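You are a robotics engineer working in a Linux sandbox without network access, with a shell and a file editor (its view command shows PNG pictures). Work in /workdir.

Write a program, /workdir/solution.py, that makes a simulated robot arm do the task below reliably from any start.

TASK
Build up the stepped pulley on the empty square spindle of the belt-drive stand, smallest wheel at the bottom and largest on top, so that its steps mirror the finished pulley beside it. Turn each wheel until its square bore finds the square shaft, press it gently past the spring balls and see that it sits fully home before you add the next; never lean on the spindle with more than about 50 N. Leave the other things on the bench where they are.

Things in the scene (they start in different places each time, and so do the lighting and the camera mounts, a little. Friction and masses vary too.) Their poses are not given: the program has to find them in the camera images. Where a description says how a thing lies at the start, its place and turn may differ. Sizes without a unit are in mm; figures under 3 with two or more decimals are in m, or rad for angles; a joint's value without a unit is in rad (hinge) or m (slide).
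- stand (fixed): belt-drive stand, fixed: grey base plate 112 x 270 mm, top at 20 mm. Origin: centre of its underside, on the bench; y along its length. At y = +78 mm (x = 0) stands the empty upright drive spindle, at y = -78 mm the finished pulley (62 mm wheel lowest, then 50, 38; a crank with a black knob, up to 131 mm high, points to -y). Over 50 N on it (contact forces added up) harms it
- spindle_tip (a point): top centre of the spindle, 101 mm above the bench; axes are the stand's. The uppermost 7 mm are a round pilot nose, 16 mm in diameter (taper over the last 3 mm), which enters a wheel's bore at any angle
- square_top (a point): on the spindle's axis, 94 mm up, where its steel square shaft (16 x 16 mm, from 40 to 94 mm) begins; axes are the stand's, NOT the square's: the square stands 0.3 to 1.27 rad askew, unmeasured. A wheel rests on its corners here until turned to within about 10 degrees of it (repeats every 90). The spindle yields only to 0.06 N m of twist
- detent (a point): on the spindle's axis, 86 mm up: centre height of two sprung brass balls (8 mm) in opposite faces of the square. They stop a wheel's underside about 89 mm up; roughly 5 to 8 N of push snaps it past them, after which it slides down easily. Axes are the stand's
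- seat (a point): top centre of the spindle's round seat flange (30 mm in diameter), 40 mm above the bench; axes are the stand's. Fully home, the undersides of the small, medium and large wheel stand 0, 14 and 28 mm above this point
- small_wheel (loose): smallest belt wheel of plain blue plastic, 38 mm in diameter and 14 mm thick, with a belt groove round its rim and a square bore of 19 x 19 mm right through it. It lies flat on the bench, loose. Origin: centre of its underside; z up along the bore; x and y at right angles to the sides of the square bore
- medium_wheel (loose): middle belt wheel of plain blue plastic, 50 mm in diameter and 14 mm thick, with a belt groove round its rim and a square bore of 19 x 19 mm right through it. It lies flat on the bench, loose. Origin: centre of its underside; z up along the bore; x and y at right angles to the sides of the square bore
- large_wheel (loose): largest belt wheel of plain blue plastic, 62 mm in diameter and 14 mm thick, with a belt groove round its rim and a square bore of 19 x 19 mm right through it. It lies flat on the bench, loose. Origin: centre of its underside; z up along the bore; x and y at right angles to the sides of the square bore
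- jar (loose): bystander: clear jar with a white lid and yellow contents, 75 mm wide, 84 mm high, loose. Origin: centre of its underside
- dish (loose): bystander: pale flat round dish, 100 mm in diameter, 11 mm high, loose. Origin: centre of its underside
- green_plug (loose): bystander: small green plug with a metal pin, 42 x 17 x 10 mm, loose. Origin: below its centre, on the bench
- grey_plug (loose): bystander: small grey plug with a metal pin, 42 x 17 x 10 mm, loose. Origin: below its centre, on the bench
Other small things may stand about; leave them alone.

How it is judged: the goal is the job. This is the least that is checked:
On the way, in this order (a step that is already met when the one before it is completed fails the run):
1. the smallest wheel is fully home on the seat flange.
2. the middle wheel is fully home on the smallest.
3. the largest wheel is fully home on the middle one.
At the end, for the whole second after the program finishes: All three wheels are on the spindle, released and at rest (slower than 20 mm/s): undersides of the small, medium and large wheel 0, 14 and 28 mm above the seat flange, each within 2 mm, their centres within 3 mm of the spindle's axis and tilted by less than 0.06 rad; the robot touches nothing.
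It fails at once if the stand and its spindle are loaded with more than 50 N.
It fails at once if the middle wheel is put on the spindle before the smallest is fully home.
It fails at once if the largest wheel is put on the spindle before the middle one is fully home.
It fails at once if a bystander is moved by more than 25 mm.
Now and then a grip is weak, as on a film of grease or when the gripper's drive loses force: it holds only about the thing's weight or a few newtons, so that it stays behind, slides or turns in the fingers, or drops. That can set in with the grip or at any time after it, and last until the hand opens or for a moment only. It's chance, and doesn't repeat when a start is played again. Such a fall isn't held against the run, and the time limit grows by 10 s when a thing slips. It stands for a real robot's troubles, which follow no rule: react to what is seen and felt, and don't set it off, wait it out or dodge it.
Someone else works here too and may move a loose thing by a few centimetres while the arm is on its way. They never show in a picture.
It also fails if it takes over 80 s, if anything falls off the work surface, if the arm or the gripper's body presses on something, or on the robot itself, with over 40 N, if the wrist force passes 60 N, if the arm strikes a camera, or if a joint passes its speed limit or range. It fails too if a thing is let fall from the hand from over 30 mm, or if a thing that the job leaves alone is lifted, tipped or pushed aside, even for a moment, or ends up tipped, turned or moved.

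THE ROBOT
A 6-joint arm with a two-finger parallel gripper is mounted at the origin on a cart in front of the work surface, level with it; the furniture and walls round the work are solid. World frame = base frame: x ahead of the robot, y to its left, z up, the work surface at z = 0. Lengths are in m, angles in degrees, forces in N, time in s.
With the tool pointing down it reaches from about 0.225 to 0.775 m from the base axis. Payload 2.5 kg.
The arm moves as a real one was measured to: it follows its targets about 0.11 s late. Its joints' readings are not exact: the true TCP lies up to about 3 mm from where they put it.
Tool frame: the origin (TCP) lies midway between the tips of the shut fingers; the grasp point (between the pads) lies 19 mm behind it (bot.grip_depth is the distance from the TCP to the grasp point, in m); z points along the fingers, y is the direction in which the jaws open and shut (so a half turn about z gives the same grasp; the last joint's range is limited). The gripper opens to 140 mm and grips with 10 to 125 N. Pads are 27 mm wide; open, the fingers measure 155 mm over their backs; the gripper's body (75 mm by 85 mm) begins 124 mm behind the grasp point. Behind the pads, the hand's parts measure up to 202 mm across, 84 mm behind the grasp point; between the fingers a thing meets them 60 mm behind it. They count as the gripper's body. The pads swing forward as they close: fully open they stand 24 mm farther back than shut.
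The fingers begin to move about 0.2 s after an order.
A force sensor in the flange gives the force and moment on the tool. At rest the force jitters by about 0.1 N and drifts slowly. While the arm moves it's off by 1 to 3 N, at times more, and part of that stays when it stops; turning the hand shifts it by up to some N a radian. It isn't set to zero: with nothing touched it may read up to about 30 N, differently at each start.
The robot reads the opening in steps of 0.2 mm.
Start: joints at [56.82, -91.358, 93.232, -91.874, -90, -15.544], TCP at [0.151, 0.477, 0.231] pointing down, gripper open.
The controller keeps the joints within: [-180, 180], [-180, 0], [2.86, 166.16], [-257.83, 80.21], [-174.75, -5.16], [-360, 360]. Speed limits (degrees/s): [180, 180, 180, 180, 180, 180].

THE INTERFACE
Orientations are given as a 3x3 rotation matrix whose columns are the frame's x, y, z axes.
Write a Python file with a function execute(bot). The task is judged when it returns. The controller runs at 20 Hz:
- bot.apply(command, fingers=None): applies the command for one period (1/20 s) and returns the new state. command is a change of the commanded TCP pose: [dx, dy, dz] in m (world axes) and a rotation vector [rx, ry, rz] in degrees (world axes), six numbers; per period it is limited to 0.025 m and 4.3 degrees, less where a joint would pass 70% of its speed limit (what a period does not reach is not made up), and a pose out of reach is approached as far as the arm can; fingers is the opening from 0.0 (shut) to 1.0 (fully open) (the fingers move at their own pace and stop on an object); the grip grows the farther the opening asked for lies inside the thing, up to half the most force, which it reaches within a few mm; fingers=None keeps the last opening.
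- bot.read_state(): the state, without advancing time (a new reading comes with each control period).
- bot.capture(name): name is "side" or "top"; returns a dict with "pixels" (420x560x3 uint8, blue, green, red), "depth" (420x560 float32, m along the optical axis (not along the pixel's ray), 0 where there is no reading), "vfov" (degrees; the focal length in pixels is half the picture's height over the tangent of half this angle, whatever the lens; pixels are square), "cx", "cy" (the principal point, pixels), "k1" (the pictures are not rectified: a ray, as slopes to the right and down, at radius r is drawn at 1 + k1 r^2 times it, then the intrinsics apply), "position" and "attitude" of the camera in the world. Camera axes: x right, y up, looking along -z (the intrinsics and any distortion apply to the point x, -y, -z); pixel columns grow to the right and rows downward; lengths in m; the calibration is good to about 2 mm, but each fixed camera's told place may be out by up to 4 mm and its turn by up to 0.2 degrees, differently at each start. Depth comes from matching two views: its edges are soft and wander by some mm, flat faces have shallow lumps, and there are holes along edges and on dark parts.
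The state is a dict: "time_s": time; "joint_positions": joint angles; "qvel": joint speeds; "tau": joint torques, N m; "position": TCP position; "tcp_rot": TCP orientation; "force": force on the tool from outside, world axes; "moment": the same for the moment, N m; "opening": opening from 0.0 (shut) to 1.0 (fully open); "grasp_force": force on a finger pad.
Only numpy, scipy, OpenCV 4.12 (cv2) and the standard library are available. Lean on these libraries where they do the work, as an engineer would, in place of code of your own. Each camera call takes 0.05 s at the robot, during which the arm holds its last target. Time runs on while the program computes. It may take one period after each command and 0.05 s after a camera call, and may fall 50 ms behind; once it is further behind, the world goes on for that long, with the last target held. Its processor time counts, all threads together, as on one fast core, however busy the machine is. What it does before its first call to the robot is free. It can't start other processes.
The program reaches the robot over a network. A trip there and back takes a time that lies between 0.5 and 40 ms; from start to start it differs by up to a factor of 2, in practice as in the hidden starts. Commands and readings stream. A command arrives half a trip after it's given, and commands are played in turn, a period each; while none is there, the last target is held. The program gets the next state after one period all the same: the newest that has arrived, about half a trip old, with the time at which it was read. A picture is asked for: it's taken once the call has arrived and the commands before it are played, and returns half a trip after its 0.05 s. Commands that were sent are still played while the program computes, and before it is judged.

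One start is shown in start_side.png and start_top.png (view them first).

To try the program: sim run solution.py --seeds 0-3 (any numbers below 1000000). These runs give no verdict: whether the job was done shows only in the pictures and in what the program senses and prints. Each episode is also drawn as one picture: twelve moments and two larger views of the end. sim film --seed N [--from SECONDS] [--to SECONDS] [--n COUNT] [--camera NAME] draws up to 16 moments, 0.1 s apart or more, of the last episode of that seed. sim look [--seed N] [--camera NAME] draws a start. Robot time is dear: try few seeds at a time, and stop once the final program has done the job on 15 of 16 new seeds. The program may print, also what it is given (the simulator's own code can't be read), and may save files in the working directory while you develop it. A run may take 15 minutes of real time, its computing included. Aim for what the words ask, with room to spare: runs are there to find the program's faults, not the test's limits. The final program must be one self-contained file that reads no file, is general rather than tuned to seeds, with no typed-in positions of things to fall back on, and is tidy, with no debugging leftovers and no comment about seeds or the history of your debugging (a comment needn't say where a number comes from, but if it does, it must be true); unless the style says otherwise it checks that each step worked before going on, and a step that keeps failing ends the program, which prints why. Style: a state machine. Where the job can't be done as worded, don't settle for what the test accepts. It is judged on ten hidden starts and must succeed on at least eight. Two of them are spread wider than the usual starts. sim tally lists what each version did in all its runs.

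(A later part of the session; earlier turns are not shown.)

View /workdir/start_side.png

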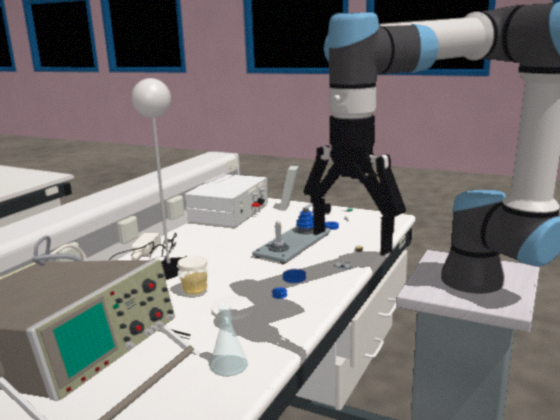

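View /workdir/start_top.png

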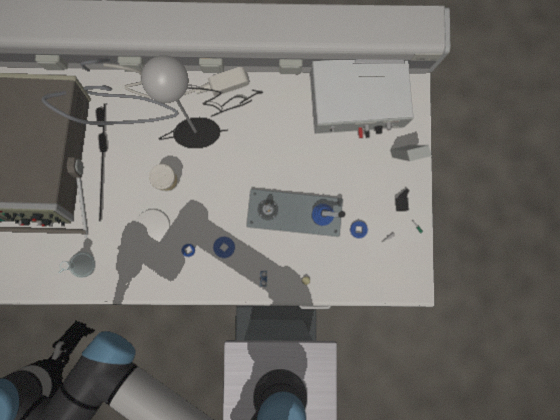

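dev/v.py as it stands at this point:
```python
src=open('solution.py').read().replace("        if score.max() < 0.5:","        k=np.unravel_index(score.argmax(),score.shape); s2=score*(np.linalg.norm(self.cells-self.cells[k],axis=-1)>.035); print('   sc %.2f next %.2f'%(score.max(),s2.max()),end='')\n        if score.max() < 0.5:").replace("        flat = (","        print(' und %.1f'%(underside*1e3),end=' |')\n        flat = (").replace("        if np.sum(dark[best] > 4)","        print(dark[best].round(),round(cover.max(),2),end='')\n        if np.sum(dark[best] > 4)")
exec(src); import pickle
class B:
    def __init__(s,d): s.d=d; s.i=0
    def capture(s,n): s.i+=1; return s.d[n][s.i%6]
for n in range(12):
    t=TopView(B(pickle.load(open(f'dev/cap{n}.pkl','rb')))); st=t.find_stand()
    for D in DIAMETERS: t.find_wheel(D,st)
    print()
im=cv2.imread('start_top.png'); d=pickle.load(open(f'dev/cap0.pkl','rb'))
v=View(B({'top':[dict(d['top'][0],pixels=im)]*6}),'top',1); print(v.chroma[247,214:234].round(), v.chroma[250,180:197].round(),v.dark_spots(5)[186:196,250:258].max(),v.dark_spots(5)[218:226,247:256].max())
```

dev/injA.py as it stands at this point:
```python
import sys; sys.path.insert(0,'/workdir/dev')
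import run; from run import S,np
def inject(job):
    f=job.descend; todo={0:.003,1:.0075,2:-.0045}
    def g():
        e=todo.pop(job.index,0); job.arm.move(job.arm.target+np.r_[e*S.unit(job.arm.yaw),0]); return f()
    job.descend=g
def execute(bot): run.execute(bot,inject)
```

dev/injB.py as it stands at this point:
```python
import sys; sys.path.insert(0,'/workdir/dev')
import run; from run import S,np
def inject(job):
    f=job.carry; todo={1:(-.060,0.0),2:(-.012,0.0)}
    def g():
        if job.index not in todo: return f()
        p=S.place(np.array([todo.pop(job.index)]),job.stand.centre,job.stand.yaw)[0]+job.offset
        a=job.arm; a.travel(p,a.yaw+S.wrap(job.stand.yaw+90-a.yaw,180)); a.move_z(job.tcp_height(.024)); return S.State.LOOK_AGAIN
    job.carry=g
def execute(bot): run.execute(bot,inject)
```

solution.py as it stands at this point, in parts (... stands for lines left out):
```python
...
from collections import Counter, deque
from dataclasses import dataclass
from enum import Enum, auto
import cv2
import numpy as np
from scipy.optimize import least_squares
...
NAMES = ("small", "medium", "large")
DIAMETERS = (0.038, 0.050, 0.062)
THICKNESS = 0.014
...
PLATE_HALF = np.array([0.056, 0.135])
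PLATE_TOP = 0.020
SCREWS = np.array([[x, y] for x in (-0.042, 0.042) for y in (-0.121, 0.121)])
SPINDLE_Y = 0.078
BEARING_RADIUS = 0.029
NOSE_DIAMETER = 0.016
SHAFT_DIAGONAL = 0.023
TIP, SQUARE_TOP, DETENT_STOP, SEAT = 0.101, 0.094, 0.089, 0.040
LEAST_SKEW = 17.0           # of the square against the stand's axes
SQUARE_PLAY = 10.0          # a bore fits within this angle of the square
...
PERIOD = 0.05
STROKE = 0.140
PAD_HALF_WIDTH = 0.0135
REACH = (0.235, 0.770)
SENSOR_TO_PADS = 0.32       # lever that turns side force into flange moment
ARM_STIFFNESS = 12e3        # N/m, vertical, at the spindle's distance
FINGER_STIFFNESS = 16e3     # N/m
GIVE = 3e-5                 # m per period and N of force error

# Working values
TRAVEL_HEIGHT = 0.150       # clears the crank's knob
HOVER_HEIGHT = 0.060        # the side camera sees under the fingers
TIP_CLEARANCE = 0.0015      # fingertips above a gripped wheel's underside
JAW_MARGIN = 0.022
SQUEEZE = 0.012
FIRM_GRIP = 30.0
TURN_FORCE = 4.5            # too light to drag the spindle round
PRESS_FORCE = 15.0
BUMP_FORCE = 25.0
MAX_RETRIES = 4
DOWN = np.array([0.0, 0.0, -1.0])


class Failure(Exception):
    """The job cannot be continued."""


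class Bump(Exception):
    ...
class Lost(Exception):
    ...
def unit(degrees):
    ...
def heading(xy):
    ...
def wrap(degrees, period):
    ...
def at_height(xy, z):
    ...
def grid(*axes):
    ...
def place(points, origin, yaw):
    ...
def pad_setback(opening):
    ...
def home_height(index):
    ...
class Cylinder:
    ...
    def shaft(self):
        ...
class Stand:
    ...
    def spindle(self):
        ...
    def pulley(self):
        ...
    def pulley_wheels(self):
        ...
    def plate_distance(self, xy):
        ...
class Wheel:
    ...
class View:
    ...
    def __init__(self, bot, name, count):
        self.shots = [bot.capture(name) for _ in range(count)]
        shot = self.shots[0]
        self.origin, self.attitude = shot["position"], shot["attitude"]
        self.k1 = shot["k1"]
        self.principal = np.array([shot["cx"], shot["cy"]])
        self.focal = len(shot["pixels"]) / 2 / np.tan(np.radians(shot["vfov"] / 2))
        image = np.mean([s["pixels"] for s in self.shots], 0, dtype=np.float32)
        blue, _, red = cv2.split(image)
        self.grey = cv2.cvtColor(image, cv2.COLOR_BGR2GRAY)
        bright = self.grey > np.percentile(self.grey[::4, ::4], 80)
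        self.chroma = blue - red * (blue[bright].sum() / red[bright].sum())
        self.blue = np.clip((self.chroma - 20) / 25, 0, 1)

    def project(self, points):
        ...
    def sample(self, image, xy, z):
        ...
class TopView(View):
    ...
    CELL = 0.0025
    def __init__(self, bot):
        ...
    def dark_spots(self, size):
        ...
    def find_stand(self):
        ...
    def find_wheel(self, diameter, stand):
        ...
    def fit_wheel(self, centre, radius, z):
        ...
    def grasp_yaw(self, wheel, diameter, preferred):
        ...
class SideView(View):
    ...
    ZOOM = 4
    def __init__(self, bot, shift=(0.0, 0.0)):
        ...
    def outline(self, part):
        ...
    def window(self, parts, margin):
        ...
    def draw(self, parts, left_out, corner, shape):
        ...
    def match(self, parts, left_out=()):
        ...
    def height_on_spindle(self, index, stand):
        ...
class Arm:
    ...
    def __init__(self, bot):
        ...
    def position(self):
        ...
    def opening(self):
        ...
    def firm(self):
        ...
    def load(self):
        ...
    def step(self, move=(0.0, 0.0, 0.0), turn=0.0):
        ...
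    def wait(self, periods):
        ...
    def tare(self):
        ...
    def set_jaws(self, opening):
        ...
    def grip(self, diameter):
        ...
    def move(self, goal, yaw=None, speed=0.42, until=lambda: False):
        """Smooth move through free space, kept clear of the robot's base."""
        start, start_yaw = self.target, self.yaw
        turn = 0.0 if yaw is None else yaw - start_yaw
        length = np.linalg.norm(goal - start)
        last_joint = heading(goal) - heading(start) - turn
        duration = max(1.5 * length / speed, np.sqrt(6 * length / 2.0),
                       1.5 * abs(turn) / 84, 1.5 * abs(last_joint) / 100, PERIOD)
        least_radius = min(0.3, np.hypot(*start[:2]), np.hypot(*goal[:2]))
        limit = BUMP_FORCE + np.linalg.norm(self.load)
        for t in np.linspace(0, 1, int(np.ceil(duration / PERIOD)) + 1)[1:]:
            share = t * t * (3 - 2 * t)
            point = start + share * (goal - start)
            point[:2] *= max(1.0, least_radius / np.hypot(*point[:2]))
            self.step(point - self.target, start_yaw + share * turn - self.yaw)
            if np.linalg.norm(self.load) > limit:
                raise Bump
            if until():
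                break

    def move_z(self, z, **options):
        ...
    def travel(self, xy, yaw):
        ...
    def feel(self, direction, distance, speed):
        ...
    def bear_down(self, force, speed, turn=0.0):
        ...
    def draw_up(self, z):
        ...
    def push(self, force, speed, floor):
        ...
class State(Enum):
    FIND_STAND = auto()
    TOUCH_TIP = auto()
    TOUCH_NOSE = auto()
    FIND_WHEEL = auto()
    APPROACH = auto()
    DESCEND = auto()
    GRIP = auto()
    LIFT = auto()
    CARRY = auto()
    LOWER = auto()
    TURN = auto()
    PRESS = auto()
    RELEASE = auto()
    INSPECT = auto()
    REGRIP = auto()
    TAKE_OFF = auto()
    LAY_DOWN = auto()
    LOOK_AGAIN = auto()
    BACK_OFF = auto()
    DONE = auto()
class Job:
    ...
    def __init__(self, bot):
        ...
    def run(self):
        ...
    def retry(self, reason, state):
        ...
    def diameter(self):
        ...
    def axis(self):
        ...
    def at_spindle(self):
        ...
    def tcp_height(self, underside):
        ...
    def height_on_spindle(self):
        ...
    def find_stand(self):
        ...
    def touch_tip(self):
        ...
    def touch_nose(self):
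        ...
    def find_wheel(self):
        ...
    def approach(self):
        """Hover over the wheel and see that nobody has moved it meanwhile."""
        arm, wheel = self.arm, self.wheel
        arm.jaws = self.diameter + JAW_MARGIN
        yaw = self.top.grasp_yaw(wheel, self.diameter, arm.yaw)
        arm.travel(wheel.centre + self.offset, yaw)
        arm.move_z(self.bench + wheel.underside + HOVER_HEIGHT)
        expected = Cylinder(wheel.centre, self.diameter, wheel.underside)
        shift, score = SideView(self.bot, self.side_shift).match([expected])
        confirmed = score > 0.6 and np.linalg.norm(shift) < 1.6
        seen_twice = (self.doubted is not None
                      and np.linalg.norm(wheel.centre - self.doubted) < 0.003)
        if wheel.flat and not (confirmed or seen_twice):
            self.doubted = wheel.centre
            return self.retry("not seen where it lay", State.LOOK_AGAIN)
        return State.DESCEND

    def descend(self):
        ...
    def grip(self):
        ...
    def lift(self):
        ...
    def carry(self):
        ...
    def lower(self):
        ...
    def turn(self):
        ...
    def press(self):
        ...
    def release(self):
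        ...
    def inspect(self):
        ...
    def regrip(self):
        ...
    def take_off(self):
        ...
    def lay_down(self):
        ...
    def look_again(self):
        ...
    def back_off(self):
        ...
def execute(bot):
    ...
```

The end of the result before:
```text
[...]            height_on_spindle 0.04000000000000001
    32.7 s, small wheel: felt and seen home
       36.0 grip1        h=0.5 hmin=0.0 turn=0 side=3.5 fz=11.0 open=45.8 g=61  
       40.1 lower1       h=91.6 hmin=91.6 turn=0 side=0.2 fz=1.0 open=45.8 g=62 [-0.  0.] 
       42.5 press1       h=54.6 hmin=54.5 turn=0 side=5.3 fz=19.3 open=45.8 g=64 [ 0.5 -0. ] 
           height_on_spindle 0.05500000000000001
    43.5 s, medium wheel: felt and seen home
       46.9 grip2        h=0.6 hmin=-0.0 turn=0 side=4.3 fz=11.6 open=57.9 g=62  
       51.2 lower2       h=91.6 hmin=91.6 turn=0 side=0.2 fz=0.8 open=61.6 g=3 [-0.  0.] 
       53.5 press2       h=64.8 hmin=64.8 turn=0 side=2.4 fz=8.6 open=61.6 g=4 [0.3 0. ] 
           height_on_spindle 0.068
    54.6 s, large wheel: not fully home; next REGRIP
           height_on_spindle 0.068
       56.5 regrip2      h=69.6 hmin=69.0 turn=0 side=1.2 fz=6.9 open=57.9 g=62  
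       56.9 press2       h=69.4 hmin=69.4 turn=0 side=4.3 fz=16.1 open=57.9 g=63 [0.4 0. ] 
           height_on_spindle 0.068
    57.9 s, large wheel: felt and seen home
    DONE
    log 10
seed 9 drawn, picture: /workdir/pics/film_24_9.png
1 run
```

```bash
cd /workdir; python3 - <<'E'
s=open('solution.py').read()
def rep(a,b):
    global s
    assert s.count(a)==1,(s.count(a),a)
    s=s.replace(a,b)
rep('''        self.blue = np.clip((self.chroma - 20) / 25, 0, 1)
''','''        threshold = np.clip(0.14 * (blue + red), 13, 20)    # lower in shadow
        self.blue = np.clip(0.8 * (self.chroma / threshold - 1), 0, 1)
''')
rep("np.linalg.norm(shift) < 1.6","np.all(np.abs(shift) < SHIFT_LIMIT)")
rep("MAX_RETRIES = 4\n","SHIFT_LIMIT = (1.8, 1.3)    # side-camera pixels, across and down\nMAX_RETRIES = 4\n")
open('solution.py','w').write(s)
E
sed -i 's/todo={0:.003,1:.0075,2:-.0045}/todo={0:.013}/' dev/injA.py
sed -i 's/todo={1:(-.060,0.0),2:(-.012,0.0)}/todo={1:(-.026,0.040)}/; s/tcp_height(.024)/tcp_height(.036)/' dev/injB.py
python3 dev/v.py 2>/dev/null | cut -c1-140
for p in "injA 10" "injB 11"; do set -- $p; sim run dev/$1.py --seeds $2 | sed 's/np.float64//; s/array//'; done
```

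```text
[37. 38. 35. 41.] 0.76 und -7.8 | und -3.1 | und -2.2 |
[21. 25. 22. 20.] 0.75 und -2.6 | und -6.2 | und -1.4 |
[36. 38. 35. 32.] 0.78 und -8.3 | und -3.9 | und -0.7 |
[39. 38. 35. 36.] 0.77 und -6.2 | und -4.7 | und -4.5 |
[43. 47. 45. 48.] 0.79 und -7.5 | und -4.2 | und -3.0 |
[35. 35. 31. 33.] 0.76 und -9.8 | und -4.0 | und -4.3 |
[32. 31. 32. 36.] 0.72 und -6.3 | und -7.0 | und -0.3 |
[32. 41. 36. 34.] 0.78 und -4.7 | und -2.7 | und -5.4 |
[31. 22. 25. 17.] 0.78 und -8.6 | und -2.8 | und -0.9 |
[37. 36. 32. 33.] 0.78 und -7.2 | und -3.4 | und -0.1 |
[17. 27. 32. 31.] 0.78 und -6.8 | und -5.1 | und -1.7 |
[34. 43. 34. 42.] 0.75 und -6.9 | und -2.3 | und -2.7 |
seed 10: ran (67.28 s)
  peaks (forces smoothed over 0.04 s; joint_speed as a share of its limit): {'wrist_N': 17.63, 'joint_speed': 0.45}
  printed:
        4.0 touch_tip0   h=100.1 hmin=102.1 turn=0 side=3.5 fz=8.5 open=-0.0 g=4  
       10.6 touch_nose0  h=94.0 hmin=93.9 turn=-90 side=7.0 fz=3.2 open=38.0 g=0  (([ 0.4, -2.5]), (2.0))
       14.5 grip0        h=0.4 hmin=0.0 turn=0 side=1.4 fz=6.8 open=33.4 g=61  
       18.2 lower0       h=101.6 hmin=101.3 turn=0 side=2.6 fz=9.2 open=33.4 g=62 [ 0.2 -0. ] 
    22.6 s, small wheel: the bore does not find the square; next TAKE_OFF
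       22.6 turn0        h=101.6 hmin=101.6 turn=111 side=1.8 fz=5.2 open=33.4 g=62 [ 1.7 -0.1] 
       23.0 take_off0    h=106.8 hmin=101.6 turn=0 side=2.2 fz=3.9 open=33.4 g=61  
       26.7 lay_down0    h=1.7 hmin=1.7 turn=0 side=2.6 fz=1.0 open=33.4 g=61  
       29.7 look_again0  h=227.7 hmin=0.0 turn=0 side=2.8 fz=8.1 open=59.9 g=0  
       34.4 grip0        h=0.4 hmin=0.0 turn=0 side=0.8 fz=7.7 open=33.7 g=62  
       38.4 lower0       h=94.6 hmin=94.4 turn=0 side=2.0 fz=6.4 open=33.7 g=62 [0.1 0. ] 
       39.2 turn0        h=93.3 hmin=93.3 turn=20 side=0.7 fz=4.3 open=33.7 g=61 [-0.2  0. ] 
       42.3 press0       h=40.5 hmin=40.4 turn=0 side=5.3 fz=16.9 open=33.7 g=63 [0.2 0.1] 
           height_on_spindle 0.03900000000000001
    43.4 s, small wheel: felt and seen home
       46.8 grip1        h=0.5 hmin=0.0 turn=0 side=3.0 fz=8.6 open=45.8 g=62  
       51.1 lower1       h=91.6 hmin=91.6 turn=0 side=0.9 fz=0.8 open=45.8 g=62 [-0.  0.] 
       53.4 press1       h=54.7 hmin=54.7 turn=0 side=4.1 fz=16.1 open=45.8 g=64 [ 0.6 -0. ] 
           height_on_spindle 0.054000000000000006
    54.5 s, medium wheel: felt and seen home
       58.2 grip2        h=0.6 hmin=0.0 turn=0 side=0.8 fz=7.7 open=57.9 g=64  
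       63.0 lower2       h=91.5 hmin=91.5 turn=0 side=0.8 fz=0.6 open=57.9 g=63 [-0.1  0. ] 
       64.7 press2       h=68.6 hmin=68.6 turn=0 side=4.0 fz=15.5 open=57.9 g=65 [ 0.3 -0.2] 
           height_on_spindle 0.067
    65.7 s, large wheel: felt and seen home
    DONE
    log 11
seed 10 drawn, picture: /workdir/pics/film_25_10.png
1 run
seed 11: ran (77.05 s)
  peaks (forces smoothed over 0.04 s; joint_speed as a share of its limit): {'wrist_N': 21.21, 'joint_speed': 0.5}
  printed:
           match (([-5. , -0.8]), 0.926534116268158)
        4.0 touch_tip0   h=99.8 hmin=101.7 turn=0 side=3.8 fz=12.9 open=-0.0 g=6  
       10.6 touch_nose0  h=94.0 hmin=93.9 turn=-90 side=7.5 fz=3.4 open=38.0 g=0  (([7.5, 1.2]), (1.9))
       14.9 grip0        h=0.4 hmin=-0.0 turn=0 side=1.5 fz=8.3 open=33.7 g=62  
       19.8 lower0       h=91.6 hmin=91.6 turn=0 side=0.1 fz=1.2 open=36.0 g=26 [-0. -0.] 
       22.9 press0       h=36.5 hmin=36.5 turn=0 side=2.7 fz=7.3 open=34.0 g=65 [-0.  -0.1] 
           height_on_spindle 0.04100000000000001
    24.0 s, small wheel: not fully home; next REGRIP
           height_on_spindle 0.04100000000000001
       26.1 regrip0      h=41.4 hmin=41.0 turn=0 side=0.7 fz=5.1 open=33.7 g=62  
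       26.5 press0       h=41.2 hmin=41.2 turn=0 side=6.6 fz=18.8 open=33.7 g=63 [ 0.3 -0.1] 
           height_on_spindle 0.04100000000000001
    27.6 s, small wheel: felt and seen home
       31.2 grip1        h=0.5 hmin=-0.0 turn=0 side=3.6 fz=10.9 open=45.8 g=62  
       37.5 look_again1  h=229.2 hmin=36.0 turn=0 side=0.5 fz=1.4 open=72.0 g=0  
           match (([ 1., -2.]), 0.8742684125900269)
    44.7 s, medium wheel: does not lie flat; next LAY_DOWN
       44.7 grip1        h=19.6 hmin=17.7 turn=0 side=0.6 fz=5.1 open=46.1 g=62  
       49.7 lay_down1    h=1.4 hmin=1.4 turn=0 side=0.8 fz=3.6 open=46.1 g=62  
       52.9 look_again1  h=229.0 hmin=-0.3 turn=0 side=0.5 fz=1.6 open=72.0 g=0  
       57.7 grip1        h=0.5 hmin=-0.0 turn=0 side=3.7 fz=10.8 open=45.8 g=62  
       61.6 lower1       h=91.6 hmin=91.6 turn=0 side=0.1 fz=1.0 open=45.8 g=62 [-0. -0.] 
       64.0 press1       h=54.6 hmin=54.5 turn=0 side=5.2 fz=18.2 open=45.8 g=64 [ 0.7 -0.1] 
           height_on_spindle 0.05600000000000001
    65.0 s, medium wheel: felt and seen home
       68.4 grip2        h=0.6 hmin=-0.0 turn=0 side=5.1 fz=13.1 open=58.1 g=62  
       72.7 lower2       h=91.6 hmin=91.6 turn=0 side=0.1 fz=0.9 open=57.9 g=63 [-0. -0.] 
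       74.5 press2       h=68.7 hmin=68.6 turn=0 side=5.6 fz=19.1 open=57.8 g=65 [ 0.4 -0.2] 
           height_on_spindle 0.069
    75.5 s, large wheel: felt and seen home
    DONE
    log 12
seed 11 drawn, picture: /workdir/pics/film_26_11.png
1 run
```

```bash
cd /workdir; python3 - <<'E'
s=open('solution.py').read()
i=s.index("        start, start_yaw = self.target, self.yaw"); j=s.index("            if np.linalg.norm(self.load) > limit:")
s=s[:i]+'''        start, start_yaw = self.target, self.yaw
        turn = 0.0 if yaw is None else yaw - start_yaw
        path = np.linspace(start, goal, 30)
        radius = np.linalg.norm(path[:, :2], axis=1, keepdims=True)
        path[:, :2] *= np.maximum(1, min(0.3, radius[0, 0], radius[-1, 0]) / radius)
        along = np.r_[0, np.cumsum(np.linalg.norm(np.diff(path, axis=0), axis=1))]
        length = along[-1]
        last_joint = heading(goal) - heading(start) - turn
        duration = max(1.5 * length / speed, np.sqrt(6 * length / ACCELERATION),
                       1.5 * max(abs(turn), abs(last_joint)) / TURN_RATE, PERIOD)
        limit = BUMP_FORCE + np.linalg.norm(self.load)
        for t in np.linspace(0, 1, int(np.ceil(duration / PERIOD)) + 1)[1:]:
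            share = t * t * (3 - 2 * t)     # peaks at 1.5 times its mean rate
            point = np.array([np.interp(share * length, along, axis) for axis in path.T])
            self.step(point - self.target, start_yaw + share * turn - self.yaw)
'''+s[j:]
s=s.replace("# Working values\n","# Working values\nACCELERATION = 2.0          # m/s^2\nTURN_RATE = 84.0            # degrees/s\n")
open('solution.py','w').write(s)
E
sed -n '335,800p' solution.py
```

```text
        """Corner and enlarged blue map of the picture round the parts."""
        pixels = np.concatenate([self.outline(part) for part in parts])
        corner = pixels.min(0) - margin
        size = ((np.ptp(pixels, axis=0) + 2 * margin) * self.ZOOM).astype(int)
        warp = self.ZOOM * np.c_[np.eye(2), -corner]
        return corner, cv2.warpAffine(self.blue, warp, tuple(size))

    def draw(self, parts, left_out, corner, shape):
        mask = np.zeros(shape, np.float32)
        for value, group in ((1, parts), (0, left_out)):
            for part in group:
                pixels = np.rint((self.outline(part) - corner) * self.ZOOM)
                cv2.fillConvexPoly(mask, cv2.convexHull(pixels.astype(np.int32)), value)
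        return mask

    def match(self, parts, left_out=()):
        """Pixel shift at which the parts fit best, and the correlation there."""
        search = 8
        corner, blue = self.window(parts, search + 3)
        pad = search * self.ZOOM
        template = self.draw(parts, left_out, corner, blue.shape)[pad:-pad, pad:-pad]
        scores = cv2.matchTemplate(blue, template, cv2.TM_CCOEFF_NORMED)
        _, score, _, location = cv2.minMaxLoc(scores)
        return (np.array(location) - pad) / self.ZOOM, score

    def height_on_spindle(self, index, stand):
        """Underside of this wheel on the spindle, or None if it is not seen there."""
        heights = np.arange(home_height(index) - 0.005, TIP + 0.003, 0.001)
        guesses = [Cylinder(stand.spindle, DIAMETERS[index], z) for z in heights]
        others = stand.pulley_wheels() + [
            Cylinder(stand.spindle, DIAMETERS[i], home_height(i)) for i in range(index)]
        corner, blue = self.window([guesses[0], guesses[-1]], 2)
        free = 1 - self.draw(others, (), corner, blue.shape)
        masks = [self.draw([guess], [guess.shaft()], corner, blue.shape) * free
                 for guess in guesses]
        best = np.argmax([np.sum(mask * (blue - 0.5)) for mask in masks])
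        filled = np.sum(masks[best] * blue) > 0.55 * masks[best].sum()
        return heights[best] if filled else None


# ------------------------------------------------------------------ motion

class Arm:
    """Keeps the commanded pose and offers free, guarded and compliant moves."""

    def __init__(self, bot):
        self.bot = bot
        self.state = bot.read_state()
        self.target = self.position.copy()
        self.yaw = heading(self.state["tcp_rot"][:, 0])
        self.jaws = STROKE
        self.holding = False
        self.zero_force, self.zero_moment = self.state["force"], self.state["moment"]

    @property
    def position(self):
        return self.state["position"]

    @property
    def opening(self):
        return self.state["opening"] * STROKE

    @property
    def firm(self):
        return self.state["grasp_force"] > FIRM_GRIP

    @property
    def load(self):
        """Force on the fingers; the moment gives the steadier side force."""
        mx, my, _ = (self.state["moment"] - self.zero_moment) / SENSOR_TO_PADS
        return np.array([-my, mx, self.state["force"][2] - self.zero_force[2]])

    def step(self, move=(0.0, 0.0, 0.0), turn=0.0):
        self.state = self.bot.apply(np.r_[move, 0, 0, turn], self.jaws / STROKE)
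        self.target = self.target + move
        self.yaw += turn
        if self.holding and self.opening < self.jaws + 0.002 and self.state["grasp_force"] < 1:
            self.holding = False
            raise Lost

    def wait(self, periods):
        for _ in range(periods):
            self.step()

    def tare(self):
        """Come to rest clear of everything and zero the force sensor."""
        self.wait(2)
        readings = []
        for _ in range(3):
            self.step()
            readings.append(np.r_[self.state["force"], self.state["moment"]])
        self.zero_force, self.zero_moment = np.split(np.mean(readings, 0), 2)

    def set_jaws(self, opening):
        """Order an opening and wait until the fingers have stopped."""
        self.jaws, self.holding = opening, False
        self.wait(5)
        for _ in range(20):
            before = self.opening
            self.step()
            if abs(self.opening - before) < 0.0005:
                break

    def grip(self, diameter):
        """Close on a wheel; the fingers flex, so the opening reads some mm short."""
        self.set_jaws(diameter - SQUEEZE)
        self.holding = -0.007 < self.opening - diameter < 0.003

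    def move(self, goal, yaw=None, speed=0.42, until=lambda: False):
        """Smooth move through free space, kept clear of the robot's base."""
        start, start_yaw = self.target, self.yaw
        turn = 0.0 if yaw is None else yaw - start_yaw
        path = np.linspace(start, goal, 30)
        radius = np.linalg.norm(path[:, :2], axis=1, keepdims=True)
        path[:, :2] *= np.maximum(1, min(0.3, radius[0, 0], radius[-1, 0]) / radius)
        along = np.r_[0, np.cumsum(np.linalg.norm(np.diff(path, axis=0), axis=1))]
        length = along[-1]
        last_joint = heading(goal) - heading(start) - turn
        duration = max(1.5 * length / speed, np.sqrt(6 * length / ACCELERATION),
                       1.5 * max(abs(turn), abs(last_joint)) / TURN_RATE, PERIOD)
        limit = BUMP_FORCE + np.linalg.norm(self.load)
        for t in np.linspace(0, 1, int(np.ceil(duration / PERIOD)) + 1)[1:]:
            share = t * t * (3 - 2 * t)     # peaks at 1.5 times its mean rate
            point = np.array([np.interp(share * length, along, axis) for axis in path.T])
            self.step(point - self.target, start_yaw + share * turn - self.yaw)
            if np.linalg.norm(self.load) > limit:
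                raise Bump
            if until():
                break

    def move_z(self, z, **options):
        self.move(at_height(self.target[:2], z), **options)

    def travel(self, xy, yaw):
        """Go up to the travel height and across."""
        if self.target[2] < TRAVEL_HEIGHT - 0.001:
            self.move_z(TRAVEL_HEIGHT)
        self.move(at_height(xy, TRAVEL_HEIGHT), yaw)

    def feel(self, direction, distance, speed):
        """Creep until contact, back off, and return where it was (or None)."""
        threshold = 3.5 if direction[2] else 1.2
        for _ in range(max(1, round(distance / speed / PERIOD))):
            self.step(direction * speed * PERIOD)
            force = -self.load @ direction
            if force > threshold:
                contact = self.position - direction * force / FINGER_STIFFNESS
                self.step(direction * ((contact - self.target) @ direction - 0.001))
                return contact
        return None

    def bear_down(self, force, speed, turn=0.0):
        """One period of pushing down with this force, giving way sideways."""
        load = self.load
        side = np.linalg.norm(load[:2])
        if side > BUMP_FORCE or load[2] > force + BUMP_FORCE:
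            raise Bump
        slide = load[:2] / max(side, 1e-6) * GIVE * max(side - 0.4, 0)
        sink = speed * PERIOD
        if load[2] > 0.4 * force:
            # The arm follows late: take back any lead that would overshoot the force.
            lead = self.position[2] - self.target[2]
            sink = min(sink, GIVE * (force - load[2]), 1.5 * force / ARM_STIFFNESS - lead)
        self.step(np.r_[slide, -sink], turn)

    def draw_up(self, z):
        """Rise slowly, giving way sideways; False if something holds the hand."""
        while self.position[2] < z:
            if self.load[2] < -BUMP_FORCE:
                return False
            self.step(np.r_[GIVE * self.load[:2], 0.02 * PERIOD])
        return True

    def push(self, force, speed, floor):
        """Bear down until the TCP passes the floor (False) or is stopped (True)."""
        heights = deque(maxlen=6)
        while self.position[2] > floor:
            self.bear_down(force, speed)
            if self.load[2] < 0.6 * force:
                heights.clear()
                continue
            heights.append(self.position[2])
            if len(heights) == heights.maxlen and heights[0] - heights[-1] < 0.0002:
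                return True
        return False


# ----------------------------------------------------------- state machine

class State(Enum):
    FIND_STAND = auto()
    TOUCH_TIP = auto()
    TOUCH_NOSE = auto()
    FIND_WHEEL = auto()
    APPROACH = auto()
    DESCEND = auto()
    GRIP = auto()
    LIFT = auto()
    CARRY = auto()
    LOWER = auto()
    TURN = auto()
    PRESS = auto()
    RELEASE = auto()
    INSPECT = auto()
    REGRIP = auto()
    TAKE_OFF = auto()
    LAY_DOWN = auto()
    LOOK_AGAIN = auto()
    BACK_OFF = auto()
    DONE = auto()


class Job:
    """One method for each state; it checks its own result and names the next."""

    def __init__(self, bot):
        self.bot = bot
        self.arm = Arm(bot)
        self.look_pose = self.arm.target.copy()
        self.retries = Counter()
        self.top = None                 # latest top view
        self.stand = None
        self.side_shift = np.zeros(2)   # side camera against top camera, pixels
        self.offset = np.zeros(2)       # arm's frame against top camera's
        self.bench = 0.0                # the bench's height in the arm's frame
        self.located = False            # the spindle has been felt
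        self.square_yaw = None          # where a bore is first tried
        self.index = 0                  # the wheel being fitted
        self.wheel = None
        self.free_spot = None           # where that wheel last lay on the bench
        self.doubted = None             # place that the side camera did not confirm
        self.bore_in_hand = 0.0         # bore yaw minus hand yaw
        self.grip_doubt = 0.0           # how unsure its height in the hand is
        self.stop_height = None         # where the wheel was felt to stop

    def run(self):
        state = State.FIND_STAND
        while state is not State.DONE:
            try:
                state = getattr(self, state.name.lower())()
            except Bump:
                state = self.retry(f"unexpected force in {state.name}", State.BACK_OFF)
            except Lost:
                state = self.retry("slipped out of the hand",
                                   State.RELEASE if self.at_spindle else State.LOOK_AGAIN)

    def retry(self, reason, state):
        """Go to a recovery state, unless this fault keeps coming back."""
        message = f"{NAMES[self.index]} wheel: {reason}"
        self.retries[message] += 1
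        if self.retries[message] > MAX_RETRIES:
            raise Failure(message)
        print(f"{self.arm.state['time_s']:.1f} s, {message}; next {state.name}")
        return state

    @property
    def diameter(self):
        return DIAMETERS[self.index]

    @property
    def axis(self):
        return self.stand.spindle + self.offset

    @property
    def at_spindle(self):
        return np.linalg.norm(self.arm.position[:2] - self.axis) < 0.015

    def tcp_height(self, underside):
        """TCP height at which the held wheel's underside is at this height."""
        return self.bench + underside + TIP_CLEARANCE - pad_setback(self.diameter)

    def height_on_spindle(self):
        return SideView(self.bot, self.side_shift).height_on_spindle(self.index, self.stand)

    # Locating the spindle

    def find_stand(self):
        self.top = TopView(self.bot)
        self.stand = self.top.find_stand()
        if self.stand is None:
            return self.retry("the stand is not to be seen", State.FIND_STAND)
        self.square_yaw = self.stand.yaw + LEAST_SKEW + SQUARE_PLAY / 2
        return State.TOUCH_TIP

    def touch_tip(self):
        """Register the side camera on the pulley, then feel the tip's height."""
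        arm = self.arm
        arm.jaws = 0.0
        arm.travel(self.axis, arm.yaw)
        pulley = self.stand.pulley_wheels()
        self.side_shift, score = SideView(self.bot).match(pulley, [pulley[-1].shaft()])
        if score < 0.5:
            return self.retry("the side camera does not see the pulley", State.TOUCH_TIP)
        arm.move_z(TIP + 0.005)
        arm.tare()
        contact = arm.feel(DOWN, 0.011, 0.009)
        self.bench = 0.0 if contact is None else contact[2] - TIP
        self.located = contact is not None
        return State.TOUCH_NOSE

    def touch_nose(self):
        """Touch the round nose with each pad, in two directions."""
        arm = self.arm
        gap = 0.011
        arm.move_z(self.bench + TIP + 0.004)
        arm.set_jaws(NOSE_DIAMETER + 2 * gap)
        level = self.bench + SQUARE_TOP + 0.0015 - pad_setback(arm.opening)
        if arm.feel(DOWN, arm.target[2] - level, 0.02) is not None:
            return self.retry("a finger lands on the spindle", State.TOUCH_TIP)
        first_guess = self.offset
        for yaw in (arm.yaw, arm.yaw - 90):
            arm.move(at_height(self.axis, level), yaw)
            arm.tare()
            across = at_height(unit(yaw + 90), 0.0)
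            first = arm.feel(across, 2 * gap, 0.016)
            if first is None:
                return self.retry("the nose is not felt", State.TOUCH_TIP)
            arm.move(first - across * (2 * gap - 0.005))
            second = arm.feel(-across, 0.010, 0.016)
            if second is None:
                return self.retry("the nose is not felt", State.TOUCH_TIP)
            error = ((first + second)[:2] / 2 - self.axis) @ across[:2]
            self.offset = self.offset + error * across[:2]
            width = arm.opening - (first - second) @ across
            self.located &= abs(width - NOSE_DIAMETER) < 0.002
        arm.move(at_height(self.axis, level))
        self.located &= np.linalg.norm(self.offset - first_guess) < 0.009
        if not self.located:
            return self.retry("the nose does not feel as expected", State.TOUCH_TIP)
        return State.FIND_WHEEL

    # Fetching a wheel

    def find_wheel(self):
        self.wheel = self.top.find_wheel(self.diameter, self.stand)
        if self.wheel is None:
            if self.height_on_spindle() is not None:
                return self.retry("left on the spindle", State.REGRIP)
            return self.retry("not found on the bench", State.LOOK_AGAIN)
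        if self.free_spot is None or (self.wheel.flat and self.wheel.underside == 0):
            self.free_spot = self.wheel.centre
        return State.APPROACH

    def approach(self):
        """Hover over the wheel and see that nobody has moved it meanwhile."""
        arm, wheel = self.arm, self.wheel
        arm.jaws = self.diameter + JAW_MARGIN
        yaw = self.top.grasp_yaw(wheel, self.diameter, arm.yaw)
        arm.travel(wheel.centre + self.offset, yaw)
        arm.move_z(self.bench + wheel.underside + HOVER_HEIGHT)
        expected = Cylinder(wheel.centre, self.diameter, wheel.underside)
        shift, score = SideView(self.bot, self.side_shift).match([expected])
        confirmed = score > 0.6 and np.all(np.abs(shift) < SHIFT_LIMIT)
        seen_twice = (self.doubted is not None
                      and np.linalg.norm(wheel.centre - self.doubted) < 0.003)
        if wheel.flat and not (confirmed or seen_twice):
            self.doubted = wheel.centre
            return self.retry("not seen where it lay", State.LOOK_AGAIN)
        return State.DESCEND

    def descend(self):
        """Go down round the wheel, slowly wherever a fingertip might land."""
        arm, wheel = self.arm, self.wheel
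        tips_on_top = self.bench + wheel.underside + THICKNESS - pad_setback(arm.jaws)
        if wheel.flat:
            arm.move_z(tips_on_top + 0.003)
            arm.tare()
            if arm.feel(DOWN, 0.008, 0.012) is not None:
                return self.retry("a finger lands on something", State.LOOK_AGAIN)
            arm.move_z(self.tcp_height(wheel.underside), speed=0.05)
        else:
            arm.move_z(tips_on_top + 0.020)
            arm.tare()
            if arm.feel(DOWN, arm.target[2] - self.tcp_height(0.0), 0.012) is not None:
                arm.move_z(arm.target[2] + 0.002)
        return State.GRIP

    def grip(self):
        arm = self.arm
        arm.grip(self.diameter)
        if not arm.holding:
            return self.retry("the grip missed", State.LOOK_AGAIN)
        if not arm.firm:
            arm.set_jaws(self.diameter + JAW_MARGIN)
            return self.retry("the grip is weak", State.GRIP)
        self.bore_in_hand, self.grip_doubt = self.wheel.bore_yaw - arm.yaw, 0.0
        if not self.wheel.flat:
            return self.retry("does not lie flat", State.LAY_DOWN)
        return State.LIFT

    def lift(self):
        arm = self.arm
        arm.move_z(TRAVEL_HEIGHT, speed=0.25, until=lambda: not arm.firm)
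        if not arm.firm:
            return self.retry("the grip gives way", State.LAY_DOWN)
        return State.CARRY

    def carry(self):
        arm = self.arm
        turn = wrap(self.square_yaw - self.bore_in_hand - arm.yaw, 90)
        arm.move(at_height(self.axis, TRAVEL_HEIGHT), arm.yaw + turn, speed=0.3)
        arm.move_z(self.tcp_height(TIP + 0.012))
        return State.LOWER

    # Fitting it

    def lower(self):
        """Let the nose enter the bore; the square's corners may then stop it."""
        arm = self.arm
        arm.tare()
        stopped = (arm.push(TURN_FORCE, 0.020, self.tcp_height(TIP + 0.003))
                   or arm.push(TURN_FORCE, 0.010, self.tcp_height(SQUARE_TOP - 0.002)))
        return State.TURN if stopped else State.PRESS

    def turn(self):
        """Turn under a light load until the bore drops on to the square."""
        arm = self.arm
        resting, start_yaw = arm.position[2], arm.yaw
        while arm.position[2] > resting - 0.0012:
            if arm.yaw - start_yaw > 110:
                return self.retry("the bore does not find the square", State.TAKE_OFF)
            arm.bear_down(TURN_FORCE, 0.004, 25 * PERIOD)
        return State.PRESS

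    def press(self):
        """Push past the balls and on until the wheel is felt to stop."""
        arm = self.arm
        home = self.tcp_height(home_height(self.index))
        past_balls = self.tcp_height(DETENT_STOP - 0.005)
        stages = ((0.012, past_balls),
                  (0.025, home + self.grip_doubt + 0.005),
                  (0.010, home - self.grip_doubt - 0.003))
        stopped = any(arm.push(PRESS_FORCE, speed, floor) for speed, floor in stages)
        if stopped and arm.position[2] > past_balls:
            arm.move_z(arm.position[2] + 0.0005)
            still = arm.push(TURN_FORCE, 0.004, arm.position[2] - 0.003)
            return self.retry("stuck on the corners", State.TURN if still else State.PRESS)
        self.stop_height = arm.position[2] - self.tcp_height(0.0) if stopped else None
        self.square_yaw = arm.yaw + self.bore_in_hand
        return State.RELEASE

    def release(self):
        arm = self.arm
        arm.move_z(arm.position[2] + 0.0003)
        arm.set_jaws(self.diameter + JAW_MARGIN)
        arm.move_z(TRAVEL_HEIGHT)
        return State.INSPECT

    def inspect(self):
        """A wheel is home when it was felt to stop and is seen to sit there.

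        If the side camera cannot see it, the stop must be at just the right height.
        """
        home = home_height(self.index)
        seen = self.height_on_spindle()
        felt, self.stop_height = self.stop_height, None
        if seen is None:
            if felt is None or abs(felt - home) > 0.002:
                return self.retry("not seen on the spindle", State.LOOK_AGAIN)
        elif felt is None or abs(seen - home) > 0.007:
            return self.retry("not fully home", State.REGRIP)
        evidence = "felt" if seen is None else "felt and seen"
        print(f"{self.arm.state['time_s']:.1f} s, {NAMES[self.index]} wheel: {evidence} home")
        if self.index == len(DIAMETERS) - 1:
            return State.DONE
        self.index += 1
```

```bash
cd /workdir; sed -i 's/        gap = 0.011/        gap = 0.013/; s/first_guess) < 0.009/first_guess) < 0.011/' solution.py; sim run solution.py --seeds 100-107
```

```text
seed 100: ran (64.24 s)
  peaks (forces smoothed over 0.04 s; joint_speed as a share of its limit): {'wrist_N': 21.54, 'joint_speed': 0.45}
  printed:
    20.9 s, small wheel: stuck on the corners; next TURN
    26.5 s, small wheel: not fully home; next REGRIP
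    30.2 s, small wheel: felt and seen home
    34.9 s, medium wheel: the grip gives way; next LAY_DOWN
    52.0 s, medium wheel: felt and seen home
    62.7 s, large wheel: felt and seen home
seed 101: ran (46.92 s)
  peaks (forces smoothed over 0.04 s; joint_speed as a share of its limit): {'wrist_N': 19.57, 'joint_speed': 0.45}
  printed:
    23.9 s, small wheel: felt and seen home
    35.5 s, medium wheel: felt and seen home
    45.3 s, large wheel: felt and seen home
seed 102: ran (57.59 s)
  peaks (forces smoothed over 0.04 s; joint_speed as a share of its limit): {'wrist_N': 17.99, 'joint_speed': 0.49}; upsets: ['small_wheel was moved 26 mm at 1.6 s']
  printed:
    12.3 s, small wheel: not seen where it lay; next LOOK_AGAIN
    29.6 s, small wheel: not fully home; next REGRIP
    33.2 s, small wheel: felt and seen home
    45.4 s, medium wheel: felt and seen home
    56.0 s, large wheel: felt and seen home
seed 103: ran (59.89 s)
  peaks (forces smoothed over 0.04 s; joint_speed as a share of its limit): {'wrist_N': 24.38, 'joint_speed': 0.45}; upsets: ['small_wheel was moved 18 mm at 1.2 s']
  printed:
    12.9 s, small wheel: not seen where it lay; next LOOK_AGAIN
    29.5 s, small wheel: felt and seen home
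    40.2 s, medium wheel: felt and seen home
    43.6 s, large wheel: the grip gives way; next LAY_DOWN
    43.9 s, large wheel: slipped out of the hand; next LOOK_AGAIN
    58.3 s, large wheel: felt and seen home
seed 104: ran (49.07 s)
  peaks (forces smoothed over 0.04 s; joint_speed as a share of its limit): {'wrist_N': 20.16, 'joint_speed': 0.46}
  printed:
    23.3 s, small wheel: felt and seen home
    34.9 s, medium wheel: felt and seen home
    47.5 s, large wheel: felt and seen home
seed 105: ran (50.54 s)
  peaks (forces smoothed over 0.04 s; joint_speed as a share of its limit): {'wrist_N': 21.12, 'joint_speed': 0.46}; upsets: ['small_wheel was moved 29 mm at 1.5 s']
  printed:
    11.9 s, small wheel: not seen where it lay; next LOOK_AGAIN
    27.3 s, small wheel: felt and seen home
    37.8 s, medium wheel: felt and seen home
    49.0 s, large wheel: felt and seen home
seed 106: ran (48.0 s)
  peaks (forces smoothed over 0.04 s; joint_speed as a share of its limit): {'wrist_N': 19.19, 'joint_speed': 0.45}
  printed:
    24.1 s, small wheel: felt and seen home
    35.6 s, medium wheel: felt and seen home
    46.4 s, large wheel: felt and seen home
seed 107: ran (47.56 s)
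  peaks (forces smoothed over 0.04 s; joint_speed as a share of its limit): {'wrist_N': 18.96, 'joint_speed': 0.47}
  printed:
    23.6 s, small wheel: felt and seen home
    35.5 s, medium wheel: felt and seen home
    46.0 s, large wheel: felt and seen home
seed 100 drawn, picture: /workdir/pics/film_34_100.png
seed 101 drawn, picture: /workdir/pics/film_34_101.png
seed 102 drawn, picture: /workdir/pics/film_34_102.png
seed 103 drawn, picture: /workdir/pics/film_34_103.png
seed 104 drawn, picture: /workdir/pics/film_34_104.png
seed 105 drawn, picture: /workdir/pics/film_34_105.png
seed 106 drawn, picture: /workdir/pics/film_34_106.png
seed 107 drawn, picture: /workdir/pics/film_34_107.png
8 run
```

```bash
cd /workdir; sim run solution.py --seeds 108-115 | grep -v drawn; sim tally; python3 - <<'E'
import cv2,glob,numpy as np
t=[]
for s in range(100,116):
    im=cv2.imread(sorted(glob.glob(f'pics/film_*_{s}.png'))[-1])[675:,600:]
    c=cv2.resize(im[185:315,185:385],None,fx=2.2,fy=2.2,interpolation=cv2.INTER_CUBIC); cv2.putText(c,str(s),(5,20),0,.7,(0,0,255),2); t.append(c)
cv2.imwrite('dev/a.png',np.vstack([np.hstack(t[i*4:i*4+4]) for i in range(4)]))
E
```

View /workdir/dev/a.png

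```text
seed 108: ran (66.38 s)
  peaks (forces smoothed over 0.04 s; joint_speed as a share of its limit): {'wrist_N': 19.82, 'joint_speed': 0.45}; upsets: ['small_wheel was moved 27 mm at 2.9 s']
  printed:
    13.6 s, small wheel: not seen where it lay; next LOOK_AGAIN
    30.7 s, small wheel: not fully home; next REGRIP
    34.4 s, small wheel: felt and seen home
    37.9 s, medium wheel: the grip gives way; next LAY_DOWN
    54.6 s, medium wheel: felt and seen home
    64.8 s, large wheel: felt and seen home
seed 109: ran (63.13 s)
  peaks (forces smoothed over 0.04 s; joint_speed as a share of its limit): {'wrist_N': 20.29, 'joint_speed': 0.47}
  printed:
    24.4 s, small wheel: felt and seen home
    28.3 s, medium wheel: the grip gives way; next LAY_DOWN
    28.6 s, medium wheel: slipped out of the hand; next LOOK_AGAIN
    34.9 s, medium wheel: the grip gives way; next LAY_DOWN
    50.6 s, medium wheel: felt and seen home
    61.6 s, large wheel: felt and seen home
seed 110: ran (55.48 s)
  peaks (forces smoothed over 0.04 s; joint_speed as a share of its limit): {'wrist_N': 16.03, 'joint_speed': 0.47}
  printed:
    22.7 s, small wheel: felt and seen home
    34.3 s, medium wheel: felt and seen home
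    38.4 s, large wheel: the grip gives way; next LAY_DOWN
    53.9 s, large wheel: felt and seen home
seed 111: ran (63.39 s)
  peaks (forces smoothed over 0.04 s; joint_speed as a share of its limit): {'wrist_N': 19.15, 'joint_speed': 0.47}
  printed:
    24.0 s, small wheel: felt and seen home
    28.1 s, medium wheel: the grip gives way; next LAY_DOWN
    35.7 s, medium wheel: the grip gives way; next LAY_DOWN
    35.9 s, medium wheel: slipped out of the hand; next LOOK_AGAIN
    50.3 s, medium wheel: felt and seen home
    61.8 s, large wheel: felt and seen home
seed 112: ran (52.48 s)
  peaks (forces smoothed over 0.04 s; joint_speed as a share of its limit): {'wrist_N': 18.13, 'joint_speed': 0.45}
  printed:
    12.1 s, small wheel: not seen where it lay; next LOOK_AGAIN
    29.1 s, small wheel: felt and seen home
    40.6 s, medium wheel: felt and seen home
    50.9 s, large wheel: felt and seen home
seed 113: ran (55.26 s)
  peaks (forces smoothed over 0.04 s; joint_speed as a share of its limit): {'wrist_N': 22.01, 'joint_speed': 0.45}
  printed:
    23.5 s, small wheel: felt and seen home
    26.9 s, medium wheel: the grip gives way; next LAY_DOWN
    27.2 s, medium wheel: slipped out of the hand; next LOOK_AGAIN
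    43.1 s, medium wheel: felt and seen home
    53.7 s, large wheel: felt and seen home
seed 114: ran (46.95 s)
  peaks (forces smoothed over 0.04 s; joint_speed as a share of its limit): {'wrist_N': 19.15, 'joint_speed': 0.48}
  printed:
    24.1 s, small wheel: felt and seen home
    34.8 s, medium wheel: felt and seen home
    45.4 s, large wheel: felt and seen home
seed 115: ran (46.15 s)
  peaks (forces smoothed over 0.04 s; joint_speed as a share of its limit): {'wrist_N': 18.45, 'joint_speed': 0.45}
  printed:
    22.4 s, small wheel: felt and seen home
    33.5 s, medium wheel: felt and seen home
    44.6 s, large wheel: felt and seen home
8 run
version 1, dev/grab.py: 12 runs, on seeds 0-11; peak wrist force 0 N, highest fall 0 mm, largest shift of a thing to be left alone 0 mm
version 2, dev/e1.py: 1 runs, on seeds 0; peak wrist force 60 N, highest fall 0 mm, largest shift of a thing to be left alone 0 mm
version 3, dev/run.py: 8 runs, on seeds 0-6; peak wrist force 21 N, highest fall 2 mm, largest shift of a thing to be left alone 0 mm
version 4, dev/injA.py: 1 runs, on seeds 7; peak wrist force 18 N, highest fall 0 mm, largest shift of a thing to be left alone 0 mm
version 5, dev/injB.py: 1 runs, on seeds 8; peak wrist force 16 N, highest fall 3 mm, largest shift of a thing to be left alone 0 mm
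version 6, dev/injC.py: 1 runs, on seeds 9; peak wrist force 19 N, highest fall 0 mm, largest shift of a thing to be left alone 0 mm
version 7, dev/injA.py: 1 runs, on seeds 10; peak wrist force 18 N, highest fall 0 mm, largest shift of a thing to be left alone 0 mm
version 8, dev/injB.py: 1 runs, on seeds 11; peak wrist force 21 N, highest fall 6 mm, largest shift of a thing to be left alone 0 mm
version 9, solution.py as it stands: 16 runs, on seeds 100-115; peak wrist force 24 N, highest fall 3 mm, largest shift of a thing to be left alone 0 mm
```

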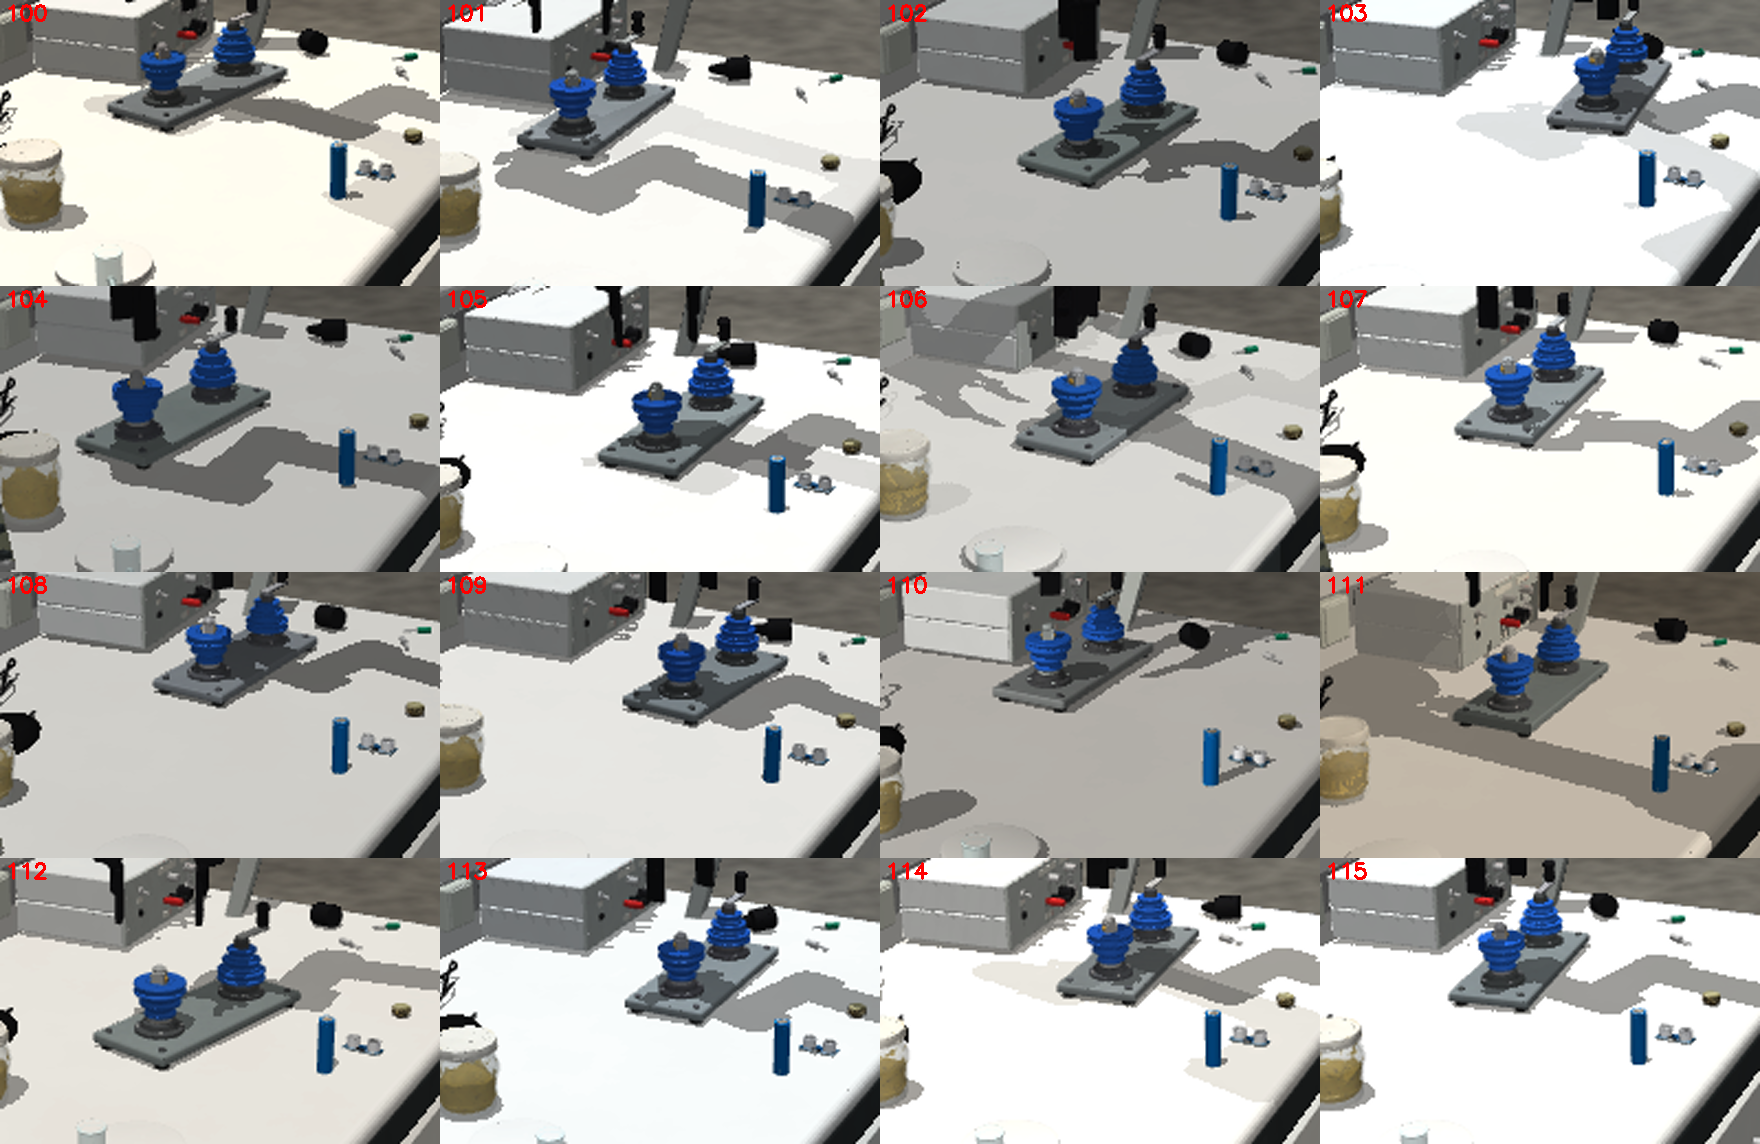

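```bash
cd /workdir; python3 - <<'E'
import re
s=open('solution.py').read()
names=set(re.findall(r'^\s*([A-Z_]{3,}) =',s,re.M))|set(re.findall(r'def (\w+)',s))
print('used once:',[n for n in names if len(re.findall(r'\b'+n+r'\b',s,re.I))<2], '| lines',s.count('\n'), re.findall(r'seed|open\(|pickle|debug',s))
E
rm -rf dev/*.pkl __pycache__ dev/__pycache__; sim tally | tail -1
```

```text
used once: ['execute'] | lines 875 []
version 9, solution.py as it stands: 16 runs, on seeds 100-115; peak wrist force 24 N, highest fall 3 mm, largest shift of a thing to be left alone 0 mm
```

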